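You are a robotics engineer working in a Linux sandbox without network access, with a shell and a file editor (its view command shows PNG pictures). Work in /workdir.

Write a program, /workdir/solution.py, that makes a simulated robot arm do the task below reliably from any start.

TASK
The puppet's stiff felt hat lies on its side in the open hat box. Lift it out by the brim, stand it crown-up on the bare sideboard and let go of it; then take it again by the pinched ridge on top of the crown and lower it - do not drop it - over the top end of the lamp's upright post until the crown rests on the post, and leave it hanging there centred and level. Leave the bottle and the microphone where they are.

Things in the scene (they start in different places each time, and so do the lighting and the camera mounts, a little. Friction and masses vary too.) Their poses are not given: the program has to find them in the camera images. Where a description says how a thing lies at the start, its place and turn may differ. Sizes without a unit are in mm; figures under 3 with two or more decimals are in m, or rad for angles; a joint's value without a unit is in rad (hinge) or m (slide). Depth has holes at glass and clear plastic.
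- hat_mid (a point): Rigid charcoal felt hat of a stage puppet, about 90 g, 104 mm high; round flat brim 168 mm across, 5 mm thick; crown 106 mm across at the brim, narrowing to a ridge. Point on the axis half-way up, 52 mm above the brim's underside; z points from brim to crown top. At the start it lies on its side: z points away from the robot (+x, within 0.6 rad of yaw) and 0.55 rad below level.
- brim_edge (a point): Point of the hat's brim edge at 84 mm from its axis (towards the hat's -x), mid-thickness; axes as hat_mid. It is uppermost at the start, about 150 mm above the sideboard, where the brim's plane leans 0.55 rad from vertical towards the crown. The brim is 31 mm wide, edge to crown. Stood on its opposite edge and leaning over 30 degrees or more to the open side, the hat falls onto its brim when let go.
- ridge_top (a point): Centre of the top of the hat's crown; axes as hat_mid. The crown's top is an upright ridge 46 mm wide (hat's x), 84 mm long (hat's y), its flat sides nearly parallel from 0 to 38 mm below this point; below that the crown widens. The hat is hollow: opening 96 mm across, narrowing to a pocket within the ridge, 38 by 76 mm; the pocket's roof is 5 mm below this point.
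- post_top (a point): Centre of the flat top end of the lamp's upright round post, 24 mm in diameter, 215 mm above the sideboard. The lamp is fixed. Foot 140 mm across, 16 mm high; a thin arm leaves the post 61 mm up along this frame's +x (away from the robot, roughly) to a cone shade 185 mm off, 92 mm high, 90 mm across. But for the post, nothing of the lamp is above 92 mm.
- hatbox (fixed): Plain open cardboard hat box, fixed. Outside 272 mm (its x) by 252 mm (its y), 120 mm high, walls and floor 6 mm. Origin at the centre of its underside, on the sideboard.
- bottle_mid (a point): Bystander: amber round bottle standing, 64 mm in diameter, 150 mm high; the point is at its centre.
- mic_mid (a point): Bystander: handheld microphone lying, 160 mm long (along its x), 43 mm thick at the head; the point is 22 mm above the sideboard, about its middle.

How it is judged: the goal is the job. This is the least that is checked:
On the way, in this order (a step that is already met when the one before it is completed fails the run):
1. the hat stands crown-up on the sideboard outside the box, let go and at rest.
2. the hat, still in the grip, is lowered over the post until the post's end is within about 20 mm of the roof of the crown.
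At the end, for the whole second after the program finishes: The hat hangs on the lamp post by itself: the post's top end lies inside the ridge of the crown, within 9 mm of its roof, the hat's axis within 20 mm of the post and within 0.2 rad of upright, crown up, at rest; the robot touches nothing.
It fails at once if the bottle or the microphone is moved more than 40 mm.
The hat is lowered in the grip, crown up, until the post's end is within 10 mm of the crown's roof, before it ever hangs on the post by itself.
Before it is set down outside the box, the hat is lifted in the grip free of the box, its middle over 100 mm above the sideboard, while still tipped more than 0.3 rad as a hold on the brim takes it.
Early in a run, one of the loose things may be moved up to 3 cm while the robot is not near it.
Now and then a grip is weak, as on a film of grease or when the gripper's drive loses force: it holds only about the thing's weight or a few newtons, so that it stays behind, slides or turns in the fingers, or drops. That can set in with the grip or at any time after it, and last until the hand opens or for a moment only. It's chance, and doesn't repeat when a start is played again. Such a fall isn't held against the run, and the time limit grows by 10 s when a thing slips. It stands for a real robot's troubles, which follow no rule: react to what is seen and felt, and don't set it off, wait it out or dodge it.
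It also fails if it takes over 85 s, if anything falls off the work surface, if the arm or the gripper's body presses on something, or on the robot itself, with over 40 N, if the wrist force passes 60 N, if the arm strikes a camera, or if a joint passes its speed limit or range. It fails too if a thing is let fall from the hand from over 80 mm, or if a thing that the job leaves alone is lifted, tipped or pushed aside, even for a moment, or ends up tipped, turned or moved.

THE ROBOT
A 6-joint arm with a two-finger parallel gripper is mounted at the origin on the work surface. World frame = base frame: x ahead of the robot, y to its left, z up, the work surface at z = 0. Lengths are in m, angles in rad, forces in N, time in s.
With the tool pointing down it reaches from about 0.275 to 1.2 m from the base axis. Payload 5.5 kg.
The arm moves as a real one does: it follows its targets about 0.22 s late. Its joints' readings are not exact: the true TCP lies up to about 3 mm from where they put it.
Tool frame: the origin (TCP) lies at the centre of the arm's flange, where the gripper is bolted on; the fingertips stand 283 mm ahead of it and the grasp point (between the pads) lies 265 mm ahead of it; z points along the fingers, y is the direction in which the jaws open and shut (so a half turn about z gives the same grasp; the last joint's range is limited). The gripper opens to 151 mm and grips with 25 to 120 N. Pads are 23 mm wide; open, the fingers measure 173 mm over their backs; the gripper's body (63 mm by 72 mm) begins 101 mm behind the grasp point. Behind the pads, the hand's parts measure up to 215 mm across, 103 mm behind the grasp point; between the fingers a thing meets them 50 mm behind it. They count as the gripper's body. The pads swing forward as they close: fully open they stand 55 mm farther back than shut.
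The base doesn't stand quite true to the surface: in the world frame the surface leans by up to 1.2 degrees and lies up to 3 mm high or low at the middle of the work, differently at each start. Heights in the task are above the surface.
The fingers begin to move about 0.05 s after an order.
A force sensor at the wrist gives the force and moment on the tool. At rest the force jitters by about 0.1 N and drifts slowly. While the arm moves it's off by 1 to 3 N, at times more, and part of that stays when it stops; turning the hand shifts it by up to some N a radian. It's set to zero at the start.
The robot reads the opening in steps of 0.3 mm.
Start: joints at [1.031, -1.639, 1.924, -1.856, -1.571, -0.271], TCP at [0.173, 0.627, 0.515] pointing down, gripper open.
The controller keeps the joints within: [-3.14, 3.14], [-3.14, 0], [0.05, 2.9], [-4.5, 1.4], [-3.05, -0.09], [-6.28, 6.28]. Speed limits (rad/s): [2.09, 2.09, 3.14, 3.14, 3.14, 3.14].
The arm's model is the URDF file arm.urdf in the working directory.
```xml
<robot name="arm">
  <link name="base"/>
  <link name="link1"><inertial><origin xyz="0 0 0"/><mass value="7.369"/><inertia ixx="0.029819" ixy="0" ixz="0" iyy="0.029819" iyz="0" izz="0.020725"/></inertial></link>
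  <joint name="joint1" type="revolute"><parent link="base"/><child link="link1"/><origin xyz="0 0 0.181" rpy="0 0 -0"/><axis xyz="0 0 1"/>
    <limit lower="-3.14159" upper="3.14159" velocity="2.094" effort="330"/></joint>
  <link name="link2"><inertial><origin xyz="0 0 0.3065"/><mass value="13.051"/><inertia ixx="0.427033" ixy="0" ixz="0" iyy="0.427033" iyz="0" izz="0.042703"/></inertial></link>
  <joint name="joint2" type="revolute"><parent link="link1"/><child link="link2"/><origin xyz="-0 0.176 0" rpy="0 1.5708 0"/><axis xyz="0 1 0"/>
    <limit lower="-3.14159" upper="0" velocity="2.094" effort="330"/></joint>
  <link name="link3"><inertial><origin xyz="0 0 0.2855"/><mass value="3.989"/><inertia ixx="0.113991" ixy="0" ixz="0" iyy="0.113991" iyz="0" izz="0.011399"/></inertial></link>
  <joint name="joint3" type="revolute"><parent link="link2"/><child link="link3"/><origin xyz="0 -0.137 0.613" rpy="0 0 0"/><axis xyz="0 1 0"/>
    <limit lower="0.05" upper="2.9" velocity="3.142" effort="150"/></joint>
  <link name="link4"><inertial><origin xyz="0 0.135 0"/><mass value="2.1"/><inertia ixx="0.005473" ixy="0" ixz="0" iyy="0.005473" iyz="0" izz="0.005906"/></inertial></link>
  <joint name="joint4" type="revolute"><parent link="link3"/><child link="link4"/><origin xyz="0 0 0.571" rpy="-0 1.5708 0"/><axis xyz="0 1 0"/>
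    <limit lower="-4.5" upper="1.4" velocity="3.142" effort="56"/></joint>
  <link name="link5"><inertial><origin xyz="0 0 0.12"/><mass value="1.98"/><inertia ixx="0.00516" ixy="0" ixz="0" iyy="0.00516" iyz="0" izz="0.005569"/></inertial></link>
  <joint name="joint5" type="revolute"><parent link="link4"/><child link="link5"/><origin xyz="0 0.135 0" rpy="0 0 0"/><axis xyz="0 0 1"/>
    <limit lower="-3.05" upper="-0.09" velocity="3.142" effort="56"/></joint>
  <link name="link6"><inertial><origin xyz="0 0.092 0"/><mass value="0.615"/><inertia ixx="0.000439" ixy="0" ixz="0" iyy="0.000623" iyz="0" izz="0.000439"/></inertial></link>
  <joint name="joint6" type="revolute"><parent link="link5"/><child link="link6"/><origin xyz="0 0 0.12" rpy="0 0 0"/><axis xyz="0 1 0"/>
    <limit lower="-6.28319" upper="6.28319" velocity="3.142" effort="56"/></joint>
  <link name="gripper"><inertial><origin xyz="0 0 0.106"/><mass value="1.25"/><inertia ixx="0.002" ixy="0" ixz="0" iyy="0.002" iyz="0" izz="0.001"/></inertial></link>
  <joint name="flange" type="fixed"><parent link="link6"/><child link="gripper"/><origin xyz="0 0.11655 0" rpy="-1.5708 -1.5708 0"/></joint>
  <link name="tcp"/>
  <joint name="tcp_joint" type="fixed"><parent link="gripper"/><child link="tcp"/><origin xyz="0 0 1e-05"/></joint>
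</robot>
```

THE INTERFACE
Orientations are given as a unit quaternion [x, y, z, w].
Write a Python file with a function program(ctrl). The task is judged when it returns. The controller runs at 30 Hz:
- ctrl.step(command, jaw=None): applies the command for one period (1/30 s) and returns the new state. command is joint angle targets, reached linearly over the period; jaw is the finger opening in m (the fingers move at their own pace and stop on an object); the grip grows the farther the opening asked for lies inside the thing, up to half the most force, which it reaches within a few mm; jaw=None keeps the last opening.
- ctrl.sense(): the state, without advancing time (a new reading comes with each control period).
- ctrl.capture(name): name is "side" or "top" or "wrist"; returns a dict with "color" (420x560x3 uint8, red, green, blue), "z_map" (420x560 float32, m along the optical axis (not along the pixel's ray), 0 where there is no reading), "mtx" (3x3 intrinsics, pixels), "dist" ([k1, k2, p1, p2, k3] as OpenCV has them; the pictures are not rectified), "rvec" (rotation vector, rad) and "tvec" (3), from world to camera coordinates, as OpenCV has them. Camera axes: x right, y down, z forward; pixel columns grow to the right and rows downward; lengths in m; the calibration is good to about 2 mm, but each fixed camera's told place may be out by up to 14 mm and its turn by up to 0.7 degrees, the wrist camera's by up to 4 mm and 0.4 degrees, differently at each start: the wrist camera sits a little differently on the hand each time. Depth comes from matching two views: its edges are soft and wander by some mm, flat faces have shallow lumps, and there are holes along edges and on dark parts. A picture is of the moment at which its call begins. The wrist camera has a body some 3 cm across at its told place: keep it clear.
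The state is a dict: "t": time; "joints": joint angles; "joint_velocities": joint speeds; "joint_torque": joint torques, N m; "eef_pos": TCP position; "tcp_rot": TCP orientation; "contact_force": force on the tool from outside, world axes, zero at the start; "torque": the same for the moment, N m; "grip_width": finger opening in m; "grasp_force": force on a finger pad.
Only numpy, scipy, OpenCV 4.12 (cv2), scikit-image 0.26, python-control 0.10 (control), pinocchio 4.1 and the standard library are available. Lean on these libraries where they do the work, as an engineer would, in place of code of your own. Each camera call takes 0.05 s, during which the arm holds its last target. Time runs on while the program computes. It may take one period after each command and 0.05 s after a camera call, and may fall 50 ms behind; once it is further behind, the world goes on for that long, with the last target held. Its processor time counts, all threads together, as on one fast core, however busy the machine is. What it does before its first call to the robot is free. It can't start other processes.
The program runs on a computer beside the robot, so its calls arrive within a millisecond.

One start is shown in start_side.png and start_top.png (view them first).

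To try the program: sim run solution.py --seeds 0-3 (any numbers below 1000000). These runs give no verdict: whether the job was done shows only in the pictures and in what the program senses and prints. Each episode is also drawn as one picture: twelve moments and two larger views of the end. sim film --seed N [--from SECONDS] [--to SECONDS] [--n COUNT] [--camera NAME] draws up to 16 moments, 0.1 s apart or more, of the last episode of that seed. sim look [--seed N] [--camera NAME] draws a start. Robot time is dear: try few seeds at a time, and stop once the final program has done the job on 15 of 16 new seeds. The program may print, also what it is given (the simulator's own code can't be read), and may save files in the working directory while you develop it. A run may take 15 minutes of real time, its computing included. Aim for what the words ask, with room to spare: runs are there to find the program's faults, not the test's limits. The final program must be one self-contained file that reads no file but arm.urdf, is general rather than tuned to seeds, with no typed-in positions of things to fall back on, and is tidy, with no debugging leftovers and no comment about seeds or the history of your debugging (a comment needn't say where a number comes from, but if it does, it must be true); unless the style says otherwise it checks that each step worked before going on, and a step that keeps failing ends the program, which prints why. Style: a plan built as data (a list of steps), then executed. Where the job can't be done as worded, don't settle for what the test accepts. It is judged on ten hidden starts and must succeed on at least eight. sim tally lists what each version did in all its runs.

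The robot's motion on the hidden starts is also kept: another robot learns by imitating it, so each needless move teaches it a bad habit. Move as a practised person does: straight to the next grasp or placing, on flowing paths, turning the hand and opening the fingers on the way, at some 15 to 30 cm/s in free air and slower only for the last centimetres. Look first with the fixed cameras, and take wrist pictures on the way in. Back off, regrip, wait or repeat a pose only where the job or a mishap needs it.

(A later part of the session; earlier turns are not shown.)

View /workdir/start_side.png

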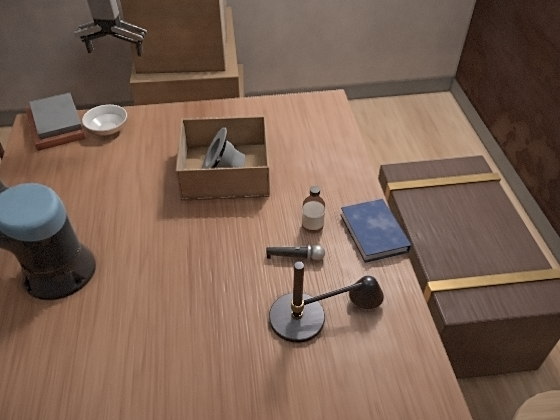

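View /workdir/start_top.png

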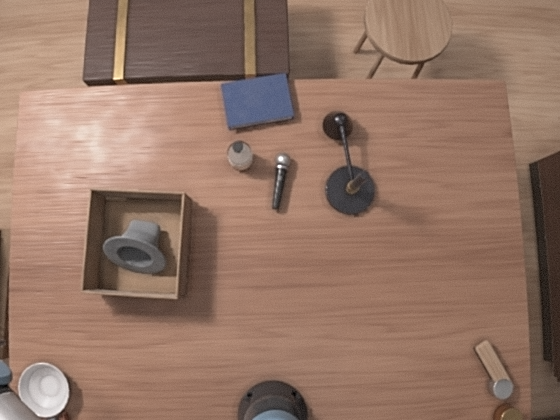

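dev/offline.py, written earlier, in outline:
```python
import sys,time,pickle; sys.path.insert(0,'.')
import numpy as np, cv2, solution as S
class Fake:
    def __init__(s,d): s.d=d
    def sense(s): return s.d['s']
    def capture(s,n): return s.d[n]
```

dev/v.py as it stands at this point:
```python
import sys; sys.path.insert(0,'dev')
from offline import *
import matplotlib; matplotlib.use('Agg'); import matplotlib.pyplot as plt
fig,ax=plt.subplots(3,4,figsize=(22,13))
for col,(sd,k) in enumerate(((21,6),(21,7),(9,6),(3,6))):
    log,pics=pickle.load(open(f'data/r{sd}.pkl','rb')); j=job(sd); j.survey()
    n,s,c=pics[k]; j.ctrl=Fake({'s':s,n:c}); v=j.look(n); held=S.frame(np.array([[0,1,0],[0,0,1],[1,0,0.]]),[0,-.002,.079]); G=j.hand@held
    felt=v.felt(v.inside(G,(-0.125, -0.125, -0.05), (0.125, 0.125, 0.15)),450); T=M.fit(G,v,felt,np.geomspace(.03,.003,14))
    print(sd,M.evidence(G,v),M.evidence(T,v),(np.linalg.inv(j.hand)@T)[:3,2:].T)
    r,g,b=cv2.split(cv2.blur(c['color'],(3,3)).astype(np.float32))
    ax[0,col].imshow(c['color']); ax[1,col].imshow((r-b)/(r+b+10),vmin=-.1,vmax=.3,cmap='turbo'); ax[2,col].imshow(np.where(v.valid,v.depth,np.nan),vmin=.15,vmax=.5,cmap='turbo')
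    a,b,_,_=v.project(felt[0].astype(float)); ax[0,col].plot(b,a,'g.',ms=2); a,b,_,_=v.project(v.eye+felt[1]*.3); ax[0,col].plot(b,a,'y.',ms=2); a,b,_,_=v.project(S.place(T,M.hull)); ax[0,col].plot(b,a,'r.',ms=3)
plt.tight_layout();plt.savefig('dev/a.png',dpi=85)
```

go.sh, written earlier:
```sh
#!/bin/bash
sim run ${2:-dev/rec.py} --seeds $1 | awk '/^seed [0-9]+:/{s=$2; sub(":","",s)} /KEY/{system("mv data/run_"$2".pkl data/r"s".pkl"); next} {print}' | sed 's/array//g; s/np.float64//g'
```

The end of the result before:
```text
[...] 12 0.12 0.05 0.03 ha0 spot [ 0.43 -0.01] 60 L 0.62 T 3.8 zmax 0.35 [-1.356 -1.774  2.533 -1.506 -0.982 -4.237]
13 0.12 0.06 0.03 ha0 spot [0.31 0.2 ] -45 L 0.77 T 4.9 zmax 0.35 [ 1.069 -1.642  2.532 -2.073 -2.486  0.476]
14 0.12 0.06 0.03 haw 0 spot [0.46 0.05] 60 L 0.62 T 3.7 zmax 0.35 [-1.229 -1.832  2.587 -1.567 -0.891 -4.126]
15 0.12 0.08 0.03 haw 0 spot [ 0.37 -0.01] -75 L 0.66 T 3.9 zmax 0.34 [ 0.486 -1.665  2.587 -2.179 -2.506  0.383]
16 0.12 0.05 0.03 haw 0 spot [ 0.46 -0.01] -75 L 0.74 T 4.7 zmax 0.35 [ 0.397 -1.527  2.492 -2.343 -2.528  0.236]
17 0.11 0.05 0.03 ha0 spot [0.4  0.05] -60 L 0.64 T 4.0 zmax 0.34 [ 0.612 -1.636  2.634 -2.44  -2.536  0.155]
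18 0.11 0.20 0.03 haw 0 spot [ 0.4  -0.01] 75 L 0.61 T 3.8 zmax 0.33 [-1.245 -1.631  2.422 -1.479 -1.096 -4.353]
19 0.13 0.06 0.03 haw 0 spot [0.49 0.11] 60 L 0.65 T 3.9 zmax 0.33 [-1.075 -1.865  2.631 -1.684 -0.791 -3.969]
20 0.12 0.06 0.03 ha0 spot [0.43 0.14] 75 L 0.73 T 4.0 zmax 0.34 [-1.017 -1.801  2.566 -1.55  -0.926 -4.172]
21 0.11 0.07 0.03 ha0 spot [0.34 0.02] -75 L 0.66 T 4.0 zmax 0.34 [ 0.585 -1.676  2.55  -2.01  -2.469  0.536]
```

```bash
cd /workdir; dev/go.sh 21-27 2>&1 | grep -v -E "s  (look|reach|grip|carry|stand|lower|leave)|printed" | cut -c1-170
```

```text
seed 21: ran (18.5 s, 0.07 s of it while the program computed)
  peaks (forces smoothed over 0.04 s; joint_speed as a share of its limit): {'wrist_N': 15.05, 'joint_speed': 0.5}
           find_hat (([559.8, 262.7,  79.4]), ([ 0.774,  0.35 , -0.528]))
           see_hat ('2.27', True, ([548.9, 251.4,  81.4]), ([ 0.789,  0.31 , -0.53 ]), 'h', (82.9))
           see_hat ('2.98', True, ([551.5, 250. ,  81.5]), ([ 0.758,  0.363, -0.541]), 'h', (83.1))
           grip ((1.8), 44.99105226233784, ([-3.432, -1.904, 13.224]))
           see_held ('7.50', None, ([ 0.3, -1.8, 79.6]), ([0.001, 1.   , 0.008]))
           touch_down ('8.35', 'gap', (-1.3), ([ 0.043, -0.455,  1.884]))
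           see_hat ('9.68', True, ([339.9,  16. ,   7.8]), ([0.012, 0.   , 1.   ]), 'h', (0.2))
           see_hat ('10.97', True, ([340.7,  13.9,   9.1]), ([0.014, 0.012, 1.   ]), 'h', (1.5))
           grip ((44.2), 60.191559166254365, ([-3.34 ,  1.346, 14.12 ]))
           see_held ('13.62', None, ([ 0.2,  0.3, 90.1]), ([ 0.   , -0.001, -1.   ]))
           sight_post ('13.62', True, ([ 469.1, -200.1,  224.4]), 'shift', ([ -9.2, -15.5,   7.7]), 'h', (218.0))
           see_held ('14.70', None, ([ 0.3,  0.3, 90.2]), ([-0., -0., -1.]))
           touch_down ('16.08', 'gap', (-0.6), ([-0.832,  0.71 ,  6.062]))
           see_hat ('17.15', True, ([ 468.4, -201.8,  124.9]), ([0.013, 0.012, 1.   ]), 'h', (118.5))
    The hat hangs on the post, 0.7 mm off centre, tilted 0.018 rad, its roof -0.5 mm above the post's end.
seed 22: ran (21.14 s, 0.29 s of it while the program computed)
  peaks (forces smoothed over 0.04 s; joint_speed as a share of its limit): {'wrist_N': 13.28, 'joint_speed': 0.39}
           find_hat (([ 486.8, -326.5,   79.9]), ([ 0.812,  0.248, -0.529]))
           see_hat ('4.36', False, ([ 486.8, -326.5,   79.9]), ([ 0.812,  0.248, -0.529]), 'h', (79.6))
           see_hat ('4.61', True, ([ 493.2, -321.4,   82.1]), ([ 0.801,  0.266, -0.536]), 'h', (81.8))
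           see_hat ('5.22', True, ([ 493.3, -321.9,   82.5]), ([ 0.798,  0.278, -0.534]), 'h', (82.2))
           grip ((1.8), 45.256242364169026, ([-0.02 , -0.136,  2.472]))
           see_held ('9.61', None, ([ 0. , -1.7, 79.9]), ([0.  , 1.  , 0.01]))
           touch_down ('10.43', 'gap', (-2.0), ([ 0.498, -0.187,  1.337]))
           see_hat ('11.76', True, ([ 251.1, -217.1,    3.5]), ([0.011, 0.011, 1.   ]), 'h', (-0.2))
           see_hat ('13.04', True, ([ 251.2, -216.1,    3.9]), ([0.007, 0.005, 1.   ]), 'h', (0.2))
           grip ((44.2), 60.6311119746681, ([-0.763,  2.855, 12.557]))
           see_held ('16.39', None, ([-0.1,  0.5, 97.1]), ([-0.002,  0.001, -1.   ]))
           sight_post ('16.39', True, ([403.3, 214.8, 215.5]), 'shift', ([ 4.4,  5.6, -0.2]), 'h', (213.9))
           see_held ('17.41', None, ([-0.3,  0.2, 96.9]), ([ 0.002,  0.002, -1.   ]))
           touch_down ('18.73', 'gap', (-0.1), ([-0.617, -0.405,  6.987]))
           see_hat ('19.79', True, ([402.5, 214.7, 116.4]), ([0.009, 0.002, 1.   ]), 'h', (114.8))
    The hat hangs on the post, 0.2 mm off centre, tilted 0.010 rad, its roof -0.1 mm above the post's end.
seed 23: ran (19.65 s, 0.15 s of it while the program computed)
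  peaks (forces smoothed over 0.04 s; joint_speed as a share of its limit): {'wrist_N': 15.03, 'joint_speed': 0.51}
           find_hat (([396.2, 216. ,  77.3]), ([ 0.824, -0.246, -0.511]))
           see_hat ('2.22', True, ([395.8, 220.9,  85. ]), ([ 0.827, -0.247, -0.506]), 'h', (87.2))
           see_hat ('2.90', True, ([398.5, 219.9,  83.3]), ([ 0.825, -0.24 , -0.512]), 'h', (85.6))
           grip ((1.8), 43.74481506612881, ([-1.72 ,  0.053,  7.025]))
           see_held ('8.65', None, ([ 0.6, -2.1, 79.3]), ([-0.005,  1.   ,  0.015]))
           touch_down ('9.53', 'gap', (-0.6), ([-1.607,  0.677,  2.104]))
           see_hat ('10.87', True, ([ 344.8, -308.5,    9.9]), ([-0.004,  0.014,  1.   ]), 'h', (1.4))
           see_hat ('12.15', True, ([ 348.5, -307.3,   10.9]), ([-0.011,  0.015,  1.   ]), 'h', (2.4))
           grip ((43.9), 60.229520881962344, ([-2.664,  4.597, 14.047]))
           see_held ('14.77', None, ([ 0.7,  0.8, 90.2]), ([-0.001, -0.002, -1.   ]))
           sight_post ('14.77', True, ([ 563.7, -190.9,  226.5]), 'shift', ([9.2, 5.5, 9.2]), 'h', (218.7))
           see_held ('15.85', None, ([ 0.6,  0.6, 90.3]), ([ 0.002, -0.004, -1.   ]))
           touch_down ('17.23', 'gap', (-0.5), ([-2.147,  1.947,  6.51 ]))
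           see_hat ('18.30', True, ([ 565.4, -192.4,  127.2]), ([-0.01 ,  0.012,  1.   ]), 'h', (119.4))
    The hat hangs on the post, 0.7 mm off centre, tilted 0.016 rad, its roof -0.3 mm above the post's end.
seed 24: ran (20.37 s, 0.11 s of it while the program computed)
  peaks (forces smoothed over 0.04 s; joint_speed as a share of its limit): {'wrist_N': 13.45, 'joint_speed': 0.49}
           find_hat (([ 380.8, -224.3,   71.1]), ([ 0.831,  0.238, -0.503]))
           see_hat ('3.51', False, ([ 380.8, -224.3,   71.1]), ([ 0.831,  0.238, -0.503]), 'h', (78.5))
           see_hat ('3.73', False, ([ 380.8, -224.3,   71.1]), ([ 0.831,  0.238, -0.503]), 'h', (78.5))
           see_hat ('4.01', True, ([ 390.8, -241.9,   75.9]), ([ 0.824,  0.231, -0.517]), 'h', (83.4))
           see_hat ('4.33', True, ([ 391.1, -242.2,   75.9]), ([ 0.818,  0.247, -0.519]), 'h', (83.4))
           grip ((2.1), 45.64251668007728, ([ 0.37 , -1.467,  4.696]))
           see_held ('9.24', None, ([ 0.5, -2.2, 79.6]), ([-0.003,  1.   ,  0.014]))
           touch_down ('10.12', 'gap', (-1.8), ([1.622, 0.973, 0.345]))
           see_hat ('11.46', True, ([306.6,  49.9,  -1.3]), ([-0.022, -0.024,  0.999]), 'h', (-0.7))
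           see_hat ('12.78', True, ([306.9,  49.7,  -0.6]), ([-0.016, -0.02 ,  1.   ]), 'h', (-0.1))
           grip ((44.4), 60.45529364086306, ([-2.589,  2.35 , 12.565]))
           see_held ('15.49', None, ([ 0.5, -0.5, 89.4]), ([-0.001, -0.001, -1.   ]))
           sight_post ('15.49', True, ([401.3, 281. , 220.6]), 'shift', ([ 11.4, -10.9,   4.5]), 'h', (216.2))
           see_held ('16.57', None, ([ 0.5,  0. , 89.5]), ([-0.003,  0.   , -1.   ]))
           touch_down ('17.96', 'gap', (-0.7), ([-0.734,  0.133,  5.277]))
           see_hat ('19.02', True, ([403. , 283.4, 121. ]), ([-0.016, -0.02 ,  1.   ]), 'h', (116.6))
    The hat hangs on the post, 0.4 mm off centre, tilted 0.026 rad, its roof -0.6 mm above the post's end.
seed 25: ran (19.24 s, 0.07 s of it while the program computed)
  peaks (forces smoothed over 0.04 s; joint_speed as a share of its limit): {'wrist_N': 15.05, 'joint_speed': 0.5}
           find_hat (([430.2, 286.4,  76.6]), ([ 0.841, -0.019, -0.54 ]))
           see_hat ('2.01', True, ([442.4, 288. ,  83.4]), ([ 0.846, -0.001, -0.534]), 'h', (85.2))
           see_hat ('2.69', True, ([444.4, 287.6,  84.4]), ([ 0.839, -0.002, -0.544]), 'h', (86.2))
           grip ((1.8), 44.26430044854442, ([-0.213,  0.334,  1.437]))
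           see_held ('7.97', None, ([ 0.5, -3.2, 79.5]), ([-0.004,  1.   ,  0.014]))
           touch_down ('8.93', 'gap', (-2.5), ([ 0.043, -0.244,  1.131]))
           see_hat ('10.26', True, ([431.1, -95.8,   5.3]), ([0.026, 0.008, 1.   ]), 'h', (-0.0))
           see_hat ('11.57', True, ([432.9, -94.4,   6.6]), ([0.016, 0.007, 1.   ]), 'h', (1.4))
           grip ((44.2), 60.20839611123584, ([-3.71 ,  2.021, 14.46 ]))
           see_held ('14.36', None, ([ 0.2, -0.6, 89.7]), ([-0.001,  0.003, -1.   ]))
           sight_post ('14.36', True, ([ 362.7, -356. ,  225.2]), 'shift', ([10.3, -0.2,  5.8]), 'h', (216.9))
           see_held ('15.41', None, ([ 0. ,  0. , 89.8]), ([-0.003,  0.001, -1.   ]))
           touch_down ('16.82', 'gap', (-0.8), ([-0.967,  1.875,  7.484]))
           see_hat ('17.89', True, ([ 360.8, -357.3,  125.7]), ([0.018, 0.011, 1.   ]), 'h', (117.3))
    The hat hangs on the post, 0.2 mm off centre, tilted 0.021 rad, its roof -0.5 mm above the post's end.
seed 26: ran (17.89 s, 0.06 s of it while the program computed)
  peaks (forces smoothed over 0.04 s; joint_speed as a share of its limit): {'wrist_N': 16.11, 'joint_speed': 0.4}
           find_hat (([442.3, 312.7,  80.8]), ([ 0.84 , -0.09 , -0.535]))
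           see_hat ('1.96', True, ([454.4, 303.3,  78.3]), ([ 0.852, -0.075, -0.517]), 'h', (78.7))
           see_hat ('2.67', True, ([456.8, 304.5,  78.7]), ([ 0.842, -0.085, -0.533]), 'h', (79.1))
           grip ((1.8), 44.77546434136492, ([-0.169,  0.592,  3.979]))
           see_held ('7.09', None, ([ 0.4, -3.4, 78.9]), ([-0.006,  1.   ,  0.018]))
           touch_down ('7.94', 'gap', (-1.6), ([ 0.045, -0.026,  0.625]))
           see_hat ('9.28', True, ([431.7, -74.3,   0.2]), ([ 0.002, -0.006,  1.   ]), 'h', (0.6))
           see_hat ('10.56', True, ([432.4, -76.1,   1.4]), ([0.006, 0.004, 1.   ]), 'h', (1.8))
           grip ((44.2), 59.85289776450401, ([-3.93 ,  2.639, 14.956]))
           see_held ('13.18', None, ([ 0.6, -0.4, 89.4]), ([ 0.001, -0.   , -1.   ]))
           sight_post ('13.18', True, ([ 564.1, -292.2,  217.3]), 'shift', ([ 17.4, -10.1,   1.2]), 'h', (217.5))
           see_held ('14.29', None, ([ 0.7, -0.3, 89.6]), ([-0.002, -0.001, -1.   ]))
           touch_down ('15.47', 'gap', (0.9), ([-1.435,  1.313,  6.266]))
           see_hat ('16.54', True, ([ 563.6, -292.3,  119.1]), ([0.006, 0.006, 1.   ]), 'h', (119.3))
    The hat hangs on the post, 0.5 mm off centre, tilted 0.008 rad, its roof 0.9 mm above the post's end.
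seed 27: ran (20.84 s, 0.11 s of it while the program computed)
  peaks (forces smoothed over 0.04 s; joint_speed as a share of its limit): {'wrist_N': 14.45, 'joint_speed': 0.5}
           find_hat (([ 546.2, -175.8,   80.2]), ([ 0.846,  0.152, -0.511]))
           see_hat ('3.48', False, ([ 546.2, -175.8,   80.2]), ([ 0.846,  0.152, -0.511]), 'h', (82.1))
           see_hat ('3.69', False, ([ 546.2, -175.8,   80.2]), ([ 0.846,  0.152, -0.511]), 'h', (82.1))
           see_hat ('3.94', True, ([ 537.6, -171.1,   81.3]), ([ 0.85 ,  0.13 , -0.511]), 'h', (83.3))
           see_hat ('4.22', True, ([ 539.1, -171. ,   80.1]), ([ 0.855,  0.126, -0.503]), 'h', (82.1))
           grip ((2.1), 45.761092737134504, ([-1.554,  1.002,  5.173]))
           see_held ('9.84', None, ([-0.4, -1.6, 79.5]), ([0.015, 1.   , 0.006]))
           touch_down ('10.72', 'gap', (-1.2), ([-0.729,  0.4  ,  2.307]))
           see_hat ('12.06', True, ([312.9, 289.5,   3.7]), ([-0.015, -0.022,  1.   ]), 'h', (-0.6))
           see_hat ('13.31', True, ([314.3, 289.3,   4.5]), ([-0.016, -0.017,  1.   ]), 'h', (0.2))
           grip ((44.2), 60.3008700521492, ([-3.681, -1.747, 14.24 ]))
           see_held ('15.96', None, ([-0. ,  0.6, 90. ]), ([ 0.001, -0.003, -1.   ]))
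           sight_post ('15.96', True, ([542. , 235.5, 222.5]), 'shift', ([-3.2,  5.2,  6.8]), 'h', (216.1))
           see_held ('17.04', None, ([-0. ,  0.5, 90.1]), ([-0.   , -0.004, -1.   ]))
           touch_down ('18.43', 'gap', (-0.7), ([-1.468, -0.495,  5.511]))
           see_hat ('19.49', True, ([544.5, 236.9, 122.9]), ([-0.019, -0.016,  1.   ]), 'h', (116.5))
    The hat hangs on the post, 0.7 mm off centre, tilted 0.025 rad, its roof -0.6 mm above the post's end.
seed 21 drawn, picture: /workdir/pics/film_35_21.png
seed 22 drawn, picture: /workdir/pics/film_35_22.png
seed 23 drawn, picture: /workdir/pics/film_35_23.png
seed 24 drawn, picture: /workdir/pics/film_35_24.png
seed 25 drawn, picture: /workdir/pics/film_35_25.png
seed 26 drawn, picture: /workdir/pics/film_35_26.png
seed 27 drawn, picture: /workdir/pics/film_35_27.png
7 run
```

View /workdir/pics/film_35_22.png

View /workdir/pics/film_35_23.png

```bash
cd /workdir; export OMP_NUM_THREADS=1; cat > dev/v.py <<'E'
import sys; sys.path.insert(0,'dev')
from offline import *
from scipy.optimize import least_squares
for sd in (2,3,7,9,21,22,23,24,25,26,27):
    log,pics=pickle.load(open(f'data/r{sd}.pkl','rb')); j=S.Job(Fake({'s':pics[0][1],**{n:c for n,s,c in pics[:3]}})); j.survey(); P0=j.scene.post
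    for n,s,c in pics[4:]:
        j.ctrl=Fake({'s':s,n:c}); v=j.look(n); j.scene.post=P0
        if s['t']<pics[-2][1]['t'] and j.scene.sight_post(v,lambda p:np.zeros(len(p),bool)):
            p=j.scene.post
            # the shaft lower down, fitted on its own
            m=v.around(p-.075*S.UP,(.025,.025,.035))&v.smooth; Q=v.points[m].astype(float); sh=None
            if len(Q)>50:
                Q=Q-np.outer((Q-p)@j.scene.normal,j.scene.normal); sh=(least_squares(lambda x:S.apart(Q,x)-.012,p[:2],loss='cauchy',f_scale=.001).x-p[:2])*1e3
            print(sd,'%.1f'%s['t'],(p*1e3).round(1),'from',(v.eye-p).round(2),'shaft-top',sh)
E
python3 dev/v.py
```

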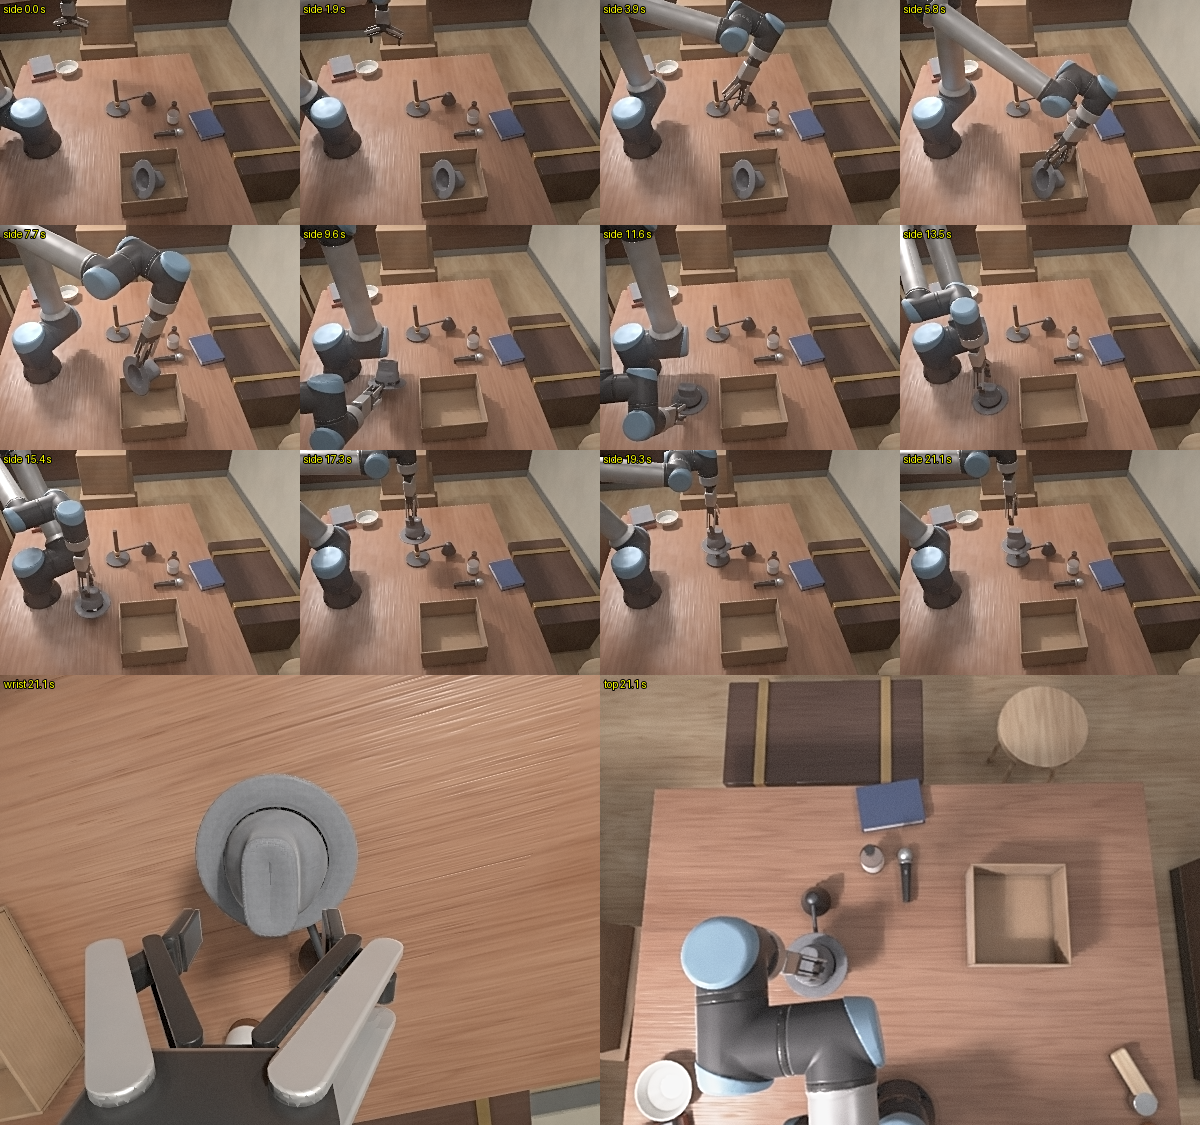

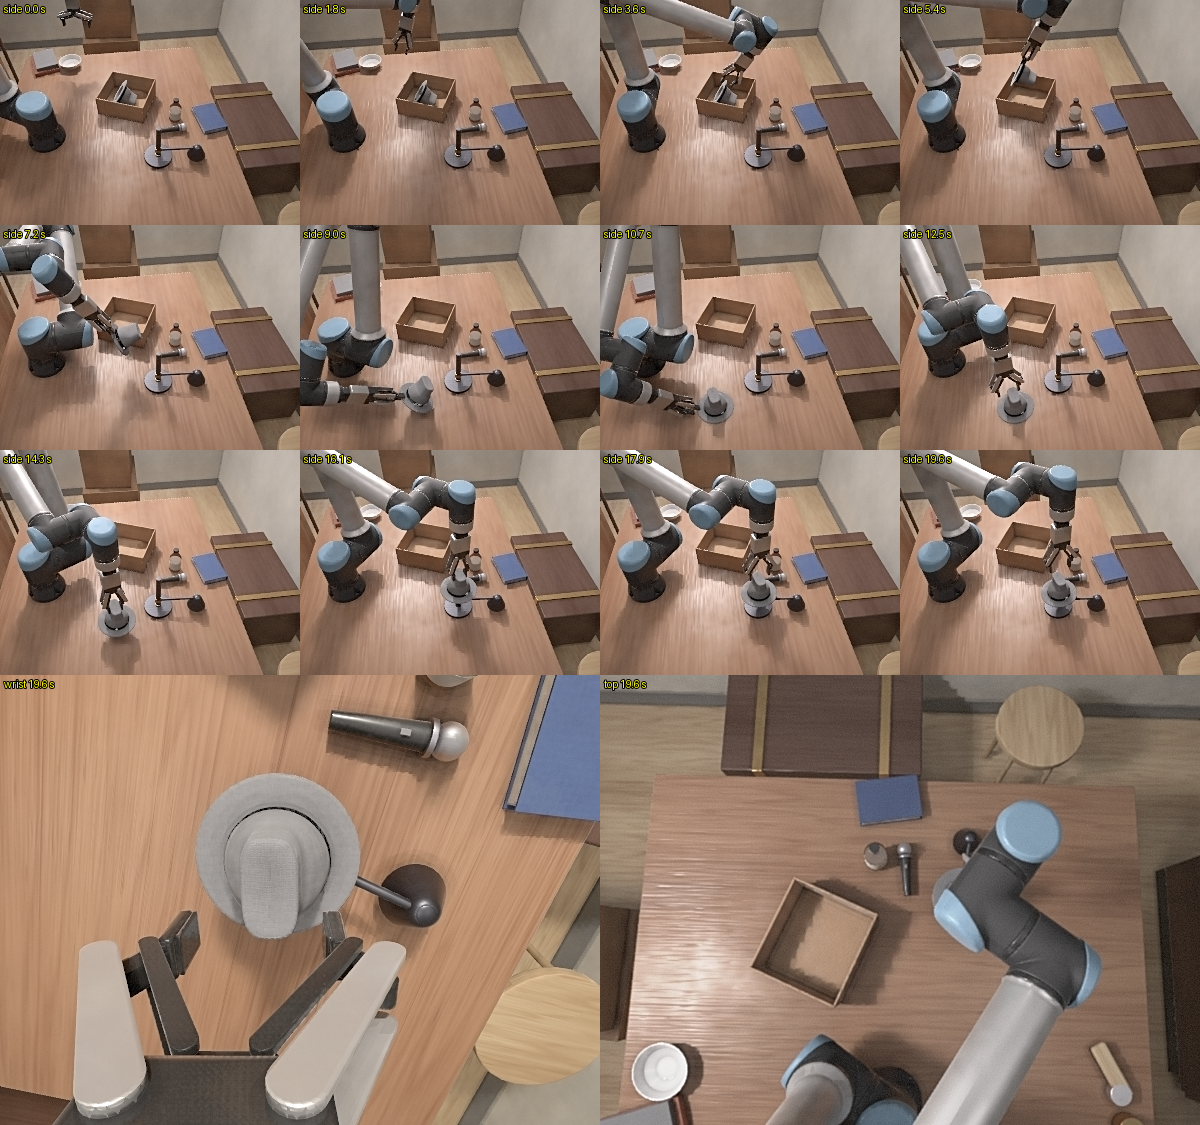

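```text
2 14.6 [ 537.  -279.7  211.2] from [-0.16  0.19  0.33] shaft-top [ 0.209 -0.375]
3 16.7 [449.3 368.4 218.2] from [ 0.09 -0.18  0.31] shaft-top [-0.663  0.887]
7 15.2 [544.7 346.1 224.2] from [-0.12  0.02  0.28] shaft-top [-0.263 -0.118]
9 8.6 [577.4 379.6 210.1] from [-0.29 -0.51  0.1 ] shaft-top [-0.715  0.141]
9 15.4 [589.3 403.4 215. ] from [-0.14 -0.09  0.34] shaft-top [-0.222  0.376]
21 7.5 [ 469.3 -197.   222.7] from [-0.09  0.44  0.08] shaft-top [-0.084 -0.39 ]
21 13.6 [ 469.1 -200.1  224.4] from [0.02 0.16 0.28] shaft-top [ 0.785 -0.383]
22 9.6 [394.4 213.9 208.5] from [-0.29 -0.61  0.1 ] shaft-top None
22 16.4 [403.3 214.8 215.5] from [-0.14 -0.11  0.31] shaft-top [-0.498  0.598]
23 8.7 [ 558.6 -193.5  223. ] from [-0.44 -0.07  0.08] shaft-top [0.079 0.432]
23 14.8 [ 563.7 -190.9  226.5] from [-0.16  0.02  0.27] shaft-top [ 0.103 -0.036]
24 15.5 [401.3 281.  220.6] from [ 0.01 -0.21  0.28] shaft-top [ 0.149 -0.255]
25 14.4 [ 362.7 -356.   225.2] from [-0.04  0.21  0.29] shaft-top [-0.167 -0.38 ]
26 7.1 [ 568.2 -290.1  212.2] from [-0.09  0.45  0.09] shaft-top [-4.992 -0.877]
26 13.2 [ 564.1 -292.2  217.3] from [0.01 0.16 0.28] shaft-top [ 0.315 -0.08 ]
27 9.8 [521.8 248.3 217.1] from [-0.34  0.22  0.08] shaft-top [-0.406 -0.311]
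27 16.0 [542.  235.5 222.5] from [-0.09  0.11  0.28] shaft-top [0.513 0.26 ]
```

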